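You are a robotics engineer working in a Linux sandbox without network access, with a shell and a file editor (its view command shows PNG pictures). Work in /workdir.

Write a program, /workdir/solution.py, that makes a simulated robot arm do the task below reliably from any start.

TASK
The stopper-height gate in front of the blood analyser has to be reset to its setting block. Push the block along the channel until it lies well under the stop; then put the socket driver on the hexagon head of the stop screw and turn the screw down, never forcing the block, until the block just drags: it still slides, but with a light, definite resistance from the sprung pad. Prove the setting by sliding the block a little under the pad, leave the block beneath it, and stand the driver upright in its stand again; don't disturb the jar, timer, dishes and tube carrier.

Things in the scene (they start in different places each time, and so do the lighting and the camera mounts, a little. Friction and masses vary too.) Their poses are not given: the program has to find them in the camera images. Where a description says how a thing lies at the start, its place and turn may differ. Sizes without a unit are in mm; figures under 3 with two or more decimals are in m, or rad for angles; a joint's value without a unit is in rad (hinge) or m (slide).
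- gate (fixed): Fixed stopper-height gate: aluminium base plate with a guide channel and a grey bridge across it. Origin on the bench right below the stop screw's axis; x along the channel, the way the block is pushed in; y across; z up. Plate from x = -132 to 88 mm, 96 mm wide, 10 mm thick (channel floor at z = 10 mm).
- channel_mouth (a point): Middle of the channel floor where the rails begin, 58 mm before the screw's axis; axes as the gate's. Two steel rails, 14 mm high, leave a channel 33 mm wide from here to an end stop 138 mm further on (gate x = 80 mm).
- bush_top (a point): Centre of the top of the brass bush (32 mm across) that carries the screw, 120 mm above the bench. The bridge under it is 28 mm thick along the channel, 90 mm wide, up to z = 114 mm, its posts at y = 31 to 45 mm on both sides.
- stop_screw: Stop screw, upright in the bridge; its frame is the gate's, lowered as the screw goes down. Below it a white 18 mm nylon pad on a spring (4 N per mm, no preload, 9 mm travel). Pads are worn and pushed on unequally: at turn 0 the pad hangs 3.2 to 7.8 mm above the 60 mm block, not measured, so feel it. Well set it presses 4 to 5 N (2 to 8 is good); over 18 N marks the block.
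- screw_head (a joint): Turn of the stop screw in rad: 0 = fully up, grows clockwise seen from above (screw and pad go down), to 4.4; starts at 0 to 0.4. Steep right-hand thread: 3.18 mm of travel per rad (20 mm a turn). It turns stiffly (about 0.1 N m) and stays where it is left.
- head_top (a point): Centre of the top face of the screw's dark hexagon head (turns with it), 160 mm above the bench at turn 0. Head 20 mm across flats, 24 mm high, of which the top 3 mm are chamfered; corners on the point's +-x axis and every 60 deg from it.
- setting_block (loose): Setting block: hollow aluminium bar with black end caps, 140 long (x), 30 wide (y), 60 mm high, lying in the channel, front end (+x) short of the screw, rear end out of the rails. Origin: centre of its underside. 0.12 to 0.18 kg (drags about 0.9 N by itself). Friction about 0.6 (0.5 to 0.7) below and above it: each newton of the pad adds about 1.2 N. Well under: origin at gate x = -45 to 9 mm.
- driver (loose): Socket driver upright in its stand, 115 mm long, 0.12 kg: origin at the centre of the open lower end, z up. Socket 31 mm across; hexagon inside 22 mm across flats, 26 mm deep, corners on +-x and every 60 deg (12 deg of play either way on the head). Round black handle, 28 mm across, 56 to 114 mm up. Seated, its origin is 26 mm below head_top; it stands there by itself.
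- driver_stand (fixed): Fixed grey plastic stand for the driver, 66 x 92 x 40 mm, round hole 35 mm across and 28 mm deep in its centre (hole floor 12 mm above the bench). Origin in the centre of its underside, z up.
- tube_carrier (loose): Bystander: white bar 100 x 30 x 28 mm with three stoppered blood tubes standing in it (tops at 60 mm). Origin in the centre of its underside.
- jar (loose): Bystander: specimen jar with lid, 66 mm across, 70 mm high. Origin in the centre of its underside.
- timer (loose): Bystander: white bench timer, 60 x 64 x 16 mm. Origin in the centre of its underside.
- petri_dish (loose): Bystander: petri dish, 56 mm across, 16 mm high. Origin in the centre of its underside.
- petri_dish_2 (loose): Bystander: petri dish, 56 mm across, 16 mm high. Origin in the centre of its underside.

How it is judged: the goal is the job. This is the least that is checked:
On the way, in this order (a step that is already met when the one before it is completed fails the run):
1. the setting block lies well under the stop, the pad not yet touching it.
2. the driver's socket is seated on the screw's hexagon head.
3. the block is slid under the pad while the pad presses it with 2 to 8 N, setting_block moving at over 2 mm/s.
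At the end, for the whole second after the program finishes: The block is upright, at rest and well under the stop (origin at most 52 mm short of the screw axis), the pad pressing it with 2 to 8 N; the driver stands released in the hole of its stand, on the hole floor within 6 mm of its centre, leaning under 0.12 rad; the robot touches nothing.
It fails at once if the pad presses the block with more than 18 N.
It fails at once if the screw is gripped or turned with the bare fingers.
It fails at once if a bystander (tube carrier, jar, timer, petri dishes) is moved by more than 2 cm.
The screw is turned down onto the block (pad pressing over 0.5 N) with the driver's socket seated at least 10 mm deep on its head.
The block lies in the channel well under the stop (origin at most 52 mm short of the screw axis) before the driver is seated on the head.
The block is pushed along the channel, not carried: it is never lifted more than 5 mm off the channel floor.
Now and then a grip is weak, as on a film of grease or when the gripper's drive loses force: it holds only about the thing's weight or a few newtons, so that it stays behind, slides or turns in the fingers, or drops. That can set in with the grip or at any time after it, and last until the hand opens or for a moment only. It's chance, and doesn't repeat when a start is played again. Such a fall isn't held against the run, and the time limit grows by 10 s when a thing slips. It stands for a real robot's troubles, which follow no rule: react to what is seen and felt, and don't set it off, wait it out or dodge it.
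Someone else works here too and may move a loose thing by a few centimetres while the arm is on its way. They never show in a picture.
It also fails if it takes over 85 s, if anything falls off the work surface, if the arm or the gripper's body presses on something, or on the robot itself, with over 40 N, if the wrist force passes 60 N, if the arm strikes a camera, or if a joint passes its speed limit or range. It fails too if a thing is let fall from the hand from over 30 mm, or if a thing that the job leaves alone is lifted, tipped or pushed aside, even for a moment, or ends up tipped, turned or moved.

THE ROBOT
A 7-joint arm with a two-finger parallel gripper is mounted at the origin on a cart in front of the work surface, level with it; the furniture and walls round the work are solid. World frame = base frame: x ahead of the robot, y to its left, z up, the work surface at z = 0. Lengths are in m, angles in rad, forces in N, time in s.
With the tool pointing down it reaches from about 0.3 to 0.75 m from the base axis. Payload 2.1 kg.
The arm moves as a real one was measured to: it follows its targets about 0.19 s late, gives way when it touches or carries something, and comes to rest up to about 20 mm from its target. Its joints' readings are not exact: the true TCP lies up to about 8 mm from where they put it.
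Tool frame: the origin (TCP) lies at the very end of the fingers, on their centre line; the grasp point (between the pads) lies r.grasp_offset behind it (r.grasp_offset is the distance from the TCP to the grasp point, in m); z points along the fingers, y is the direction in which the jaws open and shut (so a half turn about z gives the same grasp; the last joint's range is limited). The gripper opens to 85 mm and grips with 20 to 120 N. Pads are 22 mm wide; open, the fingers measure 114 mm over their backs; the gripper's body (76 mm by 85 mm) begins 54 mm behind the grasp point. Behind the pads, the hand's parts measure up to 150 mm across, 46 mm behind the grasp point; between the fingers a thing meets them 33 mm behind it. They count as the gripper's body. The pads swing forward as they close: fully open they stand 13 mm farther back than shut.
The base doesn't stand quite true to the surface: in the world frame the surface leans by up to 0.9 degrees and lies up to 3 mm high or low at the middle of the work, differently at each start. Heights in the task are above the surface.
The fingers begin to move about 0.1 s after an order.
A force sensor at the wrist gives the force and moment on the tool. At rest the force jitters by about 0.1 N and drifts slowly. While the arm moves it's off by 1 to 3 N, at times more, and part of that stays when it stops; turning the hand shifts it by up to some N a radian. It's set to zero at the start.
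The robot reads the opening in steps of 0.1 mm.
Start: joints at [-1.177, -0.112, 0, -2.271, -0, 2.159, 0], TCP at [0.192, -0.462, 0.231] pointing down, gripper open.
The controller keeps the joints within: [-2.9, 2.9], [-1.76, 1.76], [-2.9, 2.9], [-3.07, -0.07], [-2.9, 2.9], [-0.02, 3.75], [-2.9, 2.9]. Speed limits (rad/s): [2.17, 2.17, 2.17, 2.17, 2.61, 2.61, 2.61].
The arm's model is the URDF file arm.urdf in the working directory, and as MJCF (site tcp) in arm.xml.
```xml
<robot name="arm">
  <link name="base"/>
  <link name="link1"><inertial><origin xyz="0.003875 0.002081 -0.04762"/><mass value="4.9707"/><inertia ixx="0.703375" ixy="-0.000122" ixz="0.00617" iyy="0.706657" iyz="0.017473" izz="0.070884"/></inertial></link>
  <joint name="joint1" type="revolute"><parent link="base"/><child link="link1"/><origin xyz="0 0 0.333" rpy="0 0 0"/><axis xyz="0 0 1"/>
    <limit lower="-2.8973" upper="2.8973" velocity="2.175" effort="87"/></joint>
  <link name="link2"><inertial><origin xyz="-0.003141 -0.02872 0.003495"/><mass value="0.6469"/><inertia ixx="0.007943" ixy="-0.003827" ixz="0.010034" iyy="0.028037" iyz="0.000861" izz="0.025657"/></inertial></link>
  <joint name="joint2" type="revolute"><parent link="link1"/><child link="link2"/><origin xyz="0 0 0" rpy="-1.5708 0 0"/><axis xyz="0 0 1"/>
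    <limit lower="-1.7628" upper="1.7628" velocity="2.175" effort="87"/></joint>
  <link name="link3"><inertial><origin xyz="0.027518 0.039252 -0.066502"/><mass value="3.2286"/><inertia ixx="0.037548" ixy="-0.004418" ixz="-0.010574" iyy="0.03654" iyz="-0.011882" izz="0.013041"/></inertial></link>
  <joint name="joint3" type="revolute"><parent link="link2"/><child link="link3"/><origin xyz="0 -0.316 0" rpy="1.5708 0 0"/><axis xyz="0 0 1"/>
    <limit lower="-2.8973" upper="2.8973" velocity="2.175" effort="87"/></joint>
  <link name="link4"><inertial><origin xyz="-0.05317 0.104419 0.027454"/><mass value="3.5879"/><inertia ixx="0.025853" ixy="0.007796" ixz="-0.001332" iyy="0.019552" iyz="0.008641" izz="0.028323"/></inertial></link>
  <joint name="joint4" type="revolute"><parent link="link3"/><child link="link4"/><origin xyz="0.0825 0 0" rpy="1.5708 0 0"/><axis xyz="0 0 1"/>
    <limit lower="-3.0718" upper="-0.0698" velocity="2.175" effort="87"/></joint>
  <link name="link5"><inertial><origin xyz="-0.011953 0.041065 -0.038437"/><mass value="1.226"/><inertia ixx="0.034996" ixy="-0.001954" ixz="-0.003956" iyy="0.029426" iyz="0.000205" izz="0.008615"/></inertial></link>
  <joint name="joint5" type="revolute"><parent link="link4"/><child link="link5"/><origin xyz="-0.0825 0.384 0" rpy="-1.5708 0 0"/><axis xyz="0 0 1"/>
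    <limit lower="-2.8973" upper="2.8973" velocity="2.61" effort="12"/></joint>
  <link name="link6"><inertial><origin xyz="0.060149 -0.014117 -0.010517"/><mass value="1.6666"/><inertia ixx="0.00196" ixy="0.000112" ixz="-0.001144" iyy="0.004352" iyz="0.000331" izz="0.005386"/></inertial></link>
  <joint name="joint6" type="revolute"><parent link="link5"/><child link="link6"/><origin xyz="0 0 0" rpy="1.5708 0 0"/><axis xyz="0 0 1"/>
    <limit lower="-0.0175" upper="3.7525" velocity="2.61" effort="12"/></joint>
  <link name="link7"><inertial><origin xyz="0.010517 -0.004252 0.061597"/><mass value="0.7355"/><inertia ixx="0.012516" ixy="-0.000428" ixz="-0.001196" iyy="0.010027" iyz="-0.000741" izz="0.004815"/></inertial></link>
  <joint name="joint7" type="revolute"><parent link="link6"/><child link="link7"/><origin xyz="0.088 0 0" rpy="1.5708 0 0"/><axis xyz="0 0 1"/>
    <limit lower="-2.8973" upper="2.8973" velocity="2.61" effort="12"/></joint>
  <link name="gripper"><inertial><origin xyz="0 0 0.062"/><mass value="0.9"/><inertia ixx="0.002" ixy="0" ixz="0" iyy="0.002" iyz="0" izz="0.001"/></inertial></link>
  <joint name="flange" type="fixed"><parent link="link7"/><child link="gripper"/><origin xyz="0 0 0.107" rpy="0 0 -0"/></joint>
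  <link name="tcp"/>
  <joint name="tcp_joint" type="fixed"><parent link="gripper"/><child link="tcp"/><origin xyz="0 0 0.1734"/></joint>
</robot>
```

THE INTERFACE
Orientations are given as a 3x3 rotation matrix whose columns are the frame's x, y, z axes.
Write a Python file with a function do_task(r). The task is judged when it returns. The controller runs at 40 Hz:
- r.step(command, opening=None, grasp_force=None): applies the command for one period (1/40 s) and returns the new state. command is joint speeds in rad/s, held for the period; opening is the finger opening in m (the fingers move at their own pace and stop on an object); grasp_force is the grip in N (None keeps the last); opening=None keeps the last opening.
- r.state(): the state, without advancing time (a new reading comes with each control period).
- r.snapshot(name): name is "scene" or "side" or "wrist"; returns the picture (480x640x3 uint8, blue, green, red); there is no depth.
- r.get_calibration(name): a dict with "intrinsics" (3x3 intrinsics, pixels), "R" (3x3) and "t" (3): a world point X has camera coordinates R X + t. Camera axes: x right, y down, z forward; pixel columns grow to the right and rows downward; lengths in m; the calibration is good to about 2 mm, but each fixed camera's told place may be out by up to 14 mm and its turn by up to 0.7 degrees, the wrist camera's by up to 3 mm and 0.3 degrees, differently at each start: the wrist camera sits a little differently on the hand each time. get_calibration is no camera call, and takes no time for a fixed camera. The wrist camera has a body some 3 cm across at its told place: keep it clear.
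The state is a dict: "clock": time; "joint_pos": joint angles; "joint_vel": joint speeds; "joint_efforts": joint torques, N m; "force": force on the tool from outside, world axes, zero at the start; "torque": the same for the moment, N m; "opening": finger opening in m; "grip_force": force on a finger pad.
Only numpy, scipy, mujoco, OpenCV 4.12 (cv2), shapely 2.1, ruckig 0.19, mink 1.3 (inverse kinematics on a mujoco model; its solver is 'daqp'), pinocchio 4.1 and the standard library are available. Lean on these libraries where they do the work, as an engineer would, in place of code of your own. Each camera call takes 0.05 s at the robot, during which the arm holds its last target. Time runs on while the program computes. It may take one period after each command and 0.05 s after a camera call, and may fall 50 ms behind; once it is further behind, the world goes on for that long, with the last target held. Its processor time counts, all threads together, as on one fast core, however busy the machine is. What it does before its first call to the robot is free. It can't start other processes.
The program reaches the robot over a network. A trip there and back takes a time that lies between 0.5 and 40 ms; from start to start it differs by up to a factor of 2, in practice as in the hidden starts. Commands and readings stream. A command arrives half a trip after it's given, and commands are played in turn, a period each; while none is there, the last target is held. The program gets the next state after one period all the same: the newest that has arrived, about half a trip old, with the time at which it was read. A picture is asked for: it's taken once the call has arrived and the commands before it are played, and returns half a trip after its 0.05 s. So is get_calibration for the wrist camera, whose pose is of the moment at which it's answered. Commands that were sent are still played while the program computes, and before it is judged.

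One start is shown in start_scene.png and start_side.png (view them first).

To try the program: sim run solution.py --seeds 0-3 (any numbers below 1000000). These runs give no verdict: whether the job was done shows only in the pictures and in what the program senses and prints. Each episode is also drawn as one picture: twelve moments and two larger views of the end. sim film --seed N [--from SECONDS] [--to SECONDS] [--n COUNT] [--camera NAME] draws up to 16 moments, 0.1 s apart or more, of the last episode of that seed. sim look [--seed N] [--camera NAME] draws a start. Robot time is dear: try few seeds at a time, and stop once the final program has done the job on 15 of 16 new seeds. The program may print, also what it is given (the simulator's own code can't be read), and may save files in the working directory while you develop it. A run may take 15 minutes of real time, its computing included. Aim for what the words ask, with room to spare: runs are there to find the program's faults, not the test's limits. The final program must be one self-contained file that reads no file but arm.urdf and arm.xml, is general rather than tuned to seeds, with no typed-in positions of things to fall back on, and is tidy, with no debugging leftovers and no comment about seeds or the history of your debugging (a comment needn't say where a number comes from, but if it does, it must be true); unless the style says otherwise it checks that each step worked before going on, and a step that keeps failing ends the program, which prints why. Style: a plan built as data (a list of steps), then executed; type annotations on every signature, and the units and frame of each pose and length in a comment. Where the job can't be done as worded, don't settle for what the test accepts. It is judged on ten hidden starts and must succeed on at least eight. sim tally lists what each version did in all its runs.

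View /workdir/start_scene.png

View /workdir/start_side.png

```bash
cd /workdir; ls -la; cat arm.xml; sim --help; sim run --help; sim look --help; sim film --help; nproc
```

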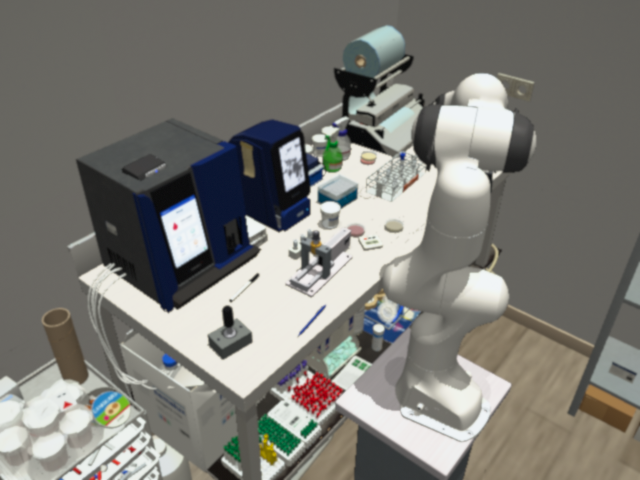

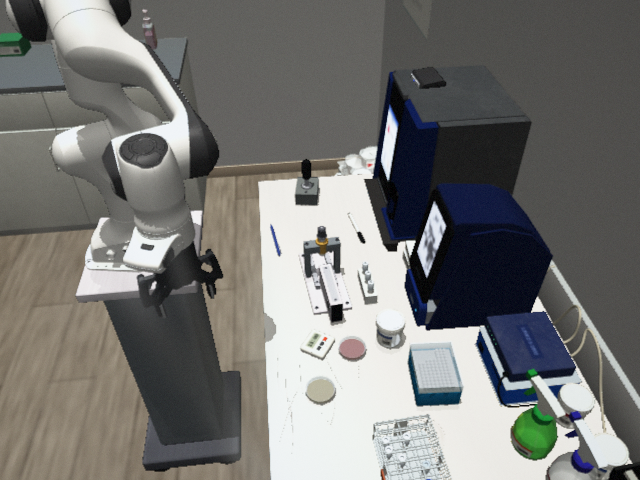

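```text
total 832
drwxr-xr-x  3 agent agent   4096 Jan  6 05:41 .
drwxr-xr-x 23 root  root    4096 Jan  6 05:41 ..
-rw-r--r--  1 agent agent   3563 Jan  1  1970 arm.urdf
-rw-r--r--  1 agent agent   2535 Jan  1  1970 arm.xml
drwxr-xr-x  2 agent agent   4096 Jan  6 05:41 pics
-rw-r--r--  1 agent agent 347017 Jan  1  1970 start_scene.png
-rw-r--r--  1 agent agent 479352 Jan  1  1970 start_side.png
<mujoco model="arm">
  <compiler angle="radian" eulerseq="XYZ"/>
  <worldbody>
    <body name="link1" pos="0 0 0.333" euler="0 0 0">
      <joint name="joint1" axis="0 0 1" range="-2.8973 2.8973" armature="0.0796"/>
      <inertial pos="0.003875 0.002081 -0.04762" mass="4.9707" fullinertia="0.703375 0.706657 0.070884 -0.000122 0.00617 0.017473"/>
      <body name="link2" pos="0 0 0" euler="-1.5708 0 0">
        <joint name="joint2" axis="0 0 1" range="-1.7628 1.7628" armature="0.0638"/>
        <inertial pos="-0.003141 -0.02872 0.003495" mass="0.6469" fullinertia="0.007943 0.028037 0.025657 -0.003827 0.010034 0.000861"/>
        <body name="link3" pos="0 -0.316 0" euler="1.5708 0 0">
          <joint name="joint3" axis="0 0 1" range="-2.8973 2.8973" armature="0.0486"/>
          <inertial pos="0.027518 0.039252 -0.066502" mass="3.2286" fullinertia="0.037548 0.03654 0.013041 -0.004418 -0.010574 -0.011882"/>
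          <body name="link4" pos="0.0825 0 0" euler="1.5708 0 0">
            <joint name="joint4" axis="0 0 1" range="-3.0718 -0.0698" armature="0.003"/>
            <inertial pos="-0.05317 0.104419 0.027454" mass="3.5879" fullinertia="0.025853 0.019552 0.028323 0.007796 -0.001332 0.008641"/>
            <body name="link5" pos="-0.0825 0.384 0" euler="-1.5708 0 0">
              <joint name="joint5" axis="0 0 1" range="-2.8973 2.8973" armature="0.0366"/>
              <inertial pos="-0.011953 0.041065 -0.038437" mass="1.226" fullinertia="0.034996 0.029426 0.008615 -0.001954 -0.003956 0.000205"/>
              <body name="link6" pos="0 0 0" euler="1.5708 0 0">
                <joint name="joint6" axis="0 0 1" range="-0.0175 3.7525" armature="0.018"/>
                <inertial pos="0.060149 -0.014117 -0.010517" mass="1.6666" fullinertia="0.00196 0.004352 0.005386 0.000112 -0.001144 0.000331"/>
                <body name="link7" pos="0.088 0 0" euler="1.5708 0 0">
                  <joint name="joint7" axis="0 0 1" range="-2.8973 2.8973" armature="0.0182"/>
                  <inertial pos="0.010517 -0.004252 0.061597" mass="0.7355" fullinertia="0.012516 0.010027 0.004815 -0.000428 -0.001196 -0.000741"/>
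                  <body name="gripper" pos="0 0 0.107" euler="0 0 -0">
                    <inertial pos="0 0 0.062" mass="0.9" diaginertia="0.002 0.002 0.001"/>
                    <site name="tcp" pos="0 0 0.1734"/>
                  </body>
                </body>
              </body>
            </body>
          </body>
        </body>
      </body>
    </body>
  </worldbody>
</mujoco>usage: sim [-h] {run,look,film,tally} ...

positional arguments:
  {run,look,film,tally}

options:
  -h, --help            show this help message and exit
usage: sim run [-h] [--seeds SEEDS] [--film] program

positional arguments:
  program

options:
  -h, --help     show this help message and exit
  --seeds SEEDS
  --film
usage: sim look [-h] [--seed SEED] [--camera CAMERA]

options:
  -h, --help       show this help message and exit
  --seed SEED
  --camera CAMERA
usage: sim film [-h] [--seed SEED] [--from START] [--to STOP] [--n N]
                [--camera CAMERA]

options:
  -h, --help       show this help message and exit
  --seed SEED
  --from START
  --to STOP
  --n N
  --camera CAMERA
4
```

```bash
cd /workdir; for s in 1 2 3 4 5 6; do sim look --seed $s --camera side;  sim look --seed $s --camera scene; done; sim look --seed 1 --camera wrist; ls pics; sim tally
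```

```text
picture: /workdir/pics/look_1.png
picture: /workdir/pics/look_2.png
picture: /workdir/pics/look_3.png
picture: /workdir/pics/look_4.png
picture: /workdir/pics/look_5.png
picture: /workdir/pics/look_6.png
picture: /workdir/pics/look_7.png
picture: /workdir/pics/look_8.png
picture: /workdir/pics/look_9.png
picture: /workdir/pics/look_10.png
picture: /workdir/pics/look_11.png
picture: /workdir/pics/look_12.png
picture: /workdir/pics/look_13.png
look_1.png
look_10.png
look_11.png
look_12.png
look_13.png
look_2.png
look_3.png
look_4.png
look_5.png
look_6.png
look_7.png
look_8.png
look_9.png
no runs yet
```

```bash
cd /workdir; python3 -c "
import cv2,numpy as np
for n,o in (('side',1),('scene',2)):
    im=[cv2.imread(f'pics/look_{o+2*i}.png') for i in range(6)]
    print(im[0].shape)
    cv2.imwrite(f'pics/m_{n}.png',np.vstack([np.hstack(im[:3]),np.hstack(im[3:])]))
"
```

View /workdir/pics/m_side.png

View /workdir/pics/m_scene.png

View /workdir/pics/look_13.png

```text
(480, 640, 3)
(480, 640, 3)
```

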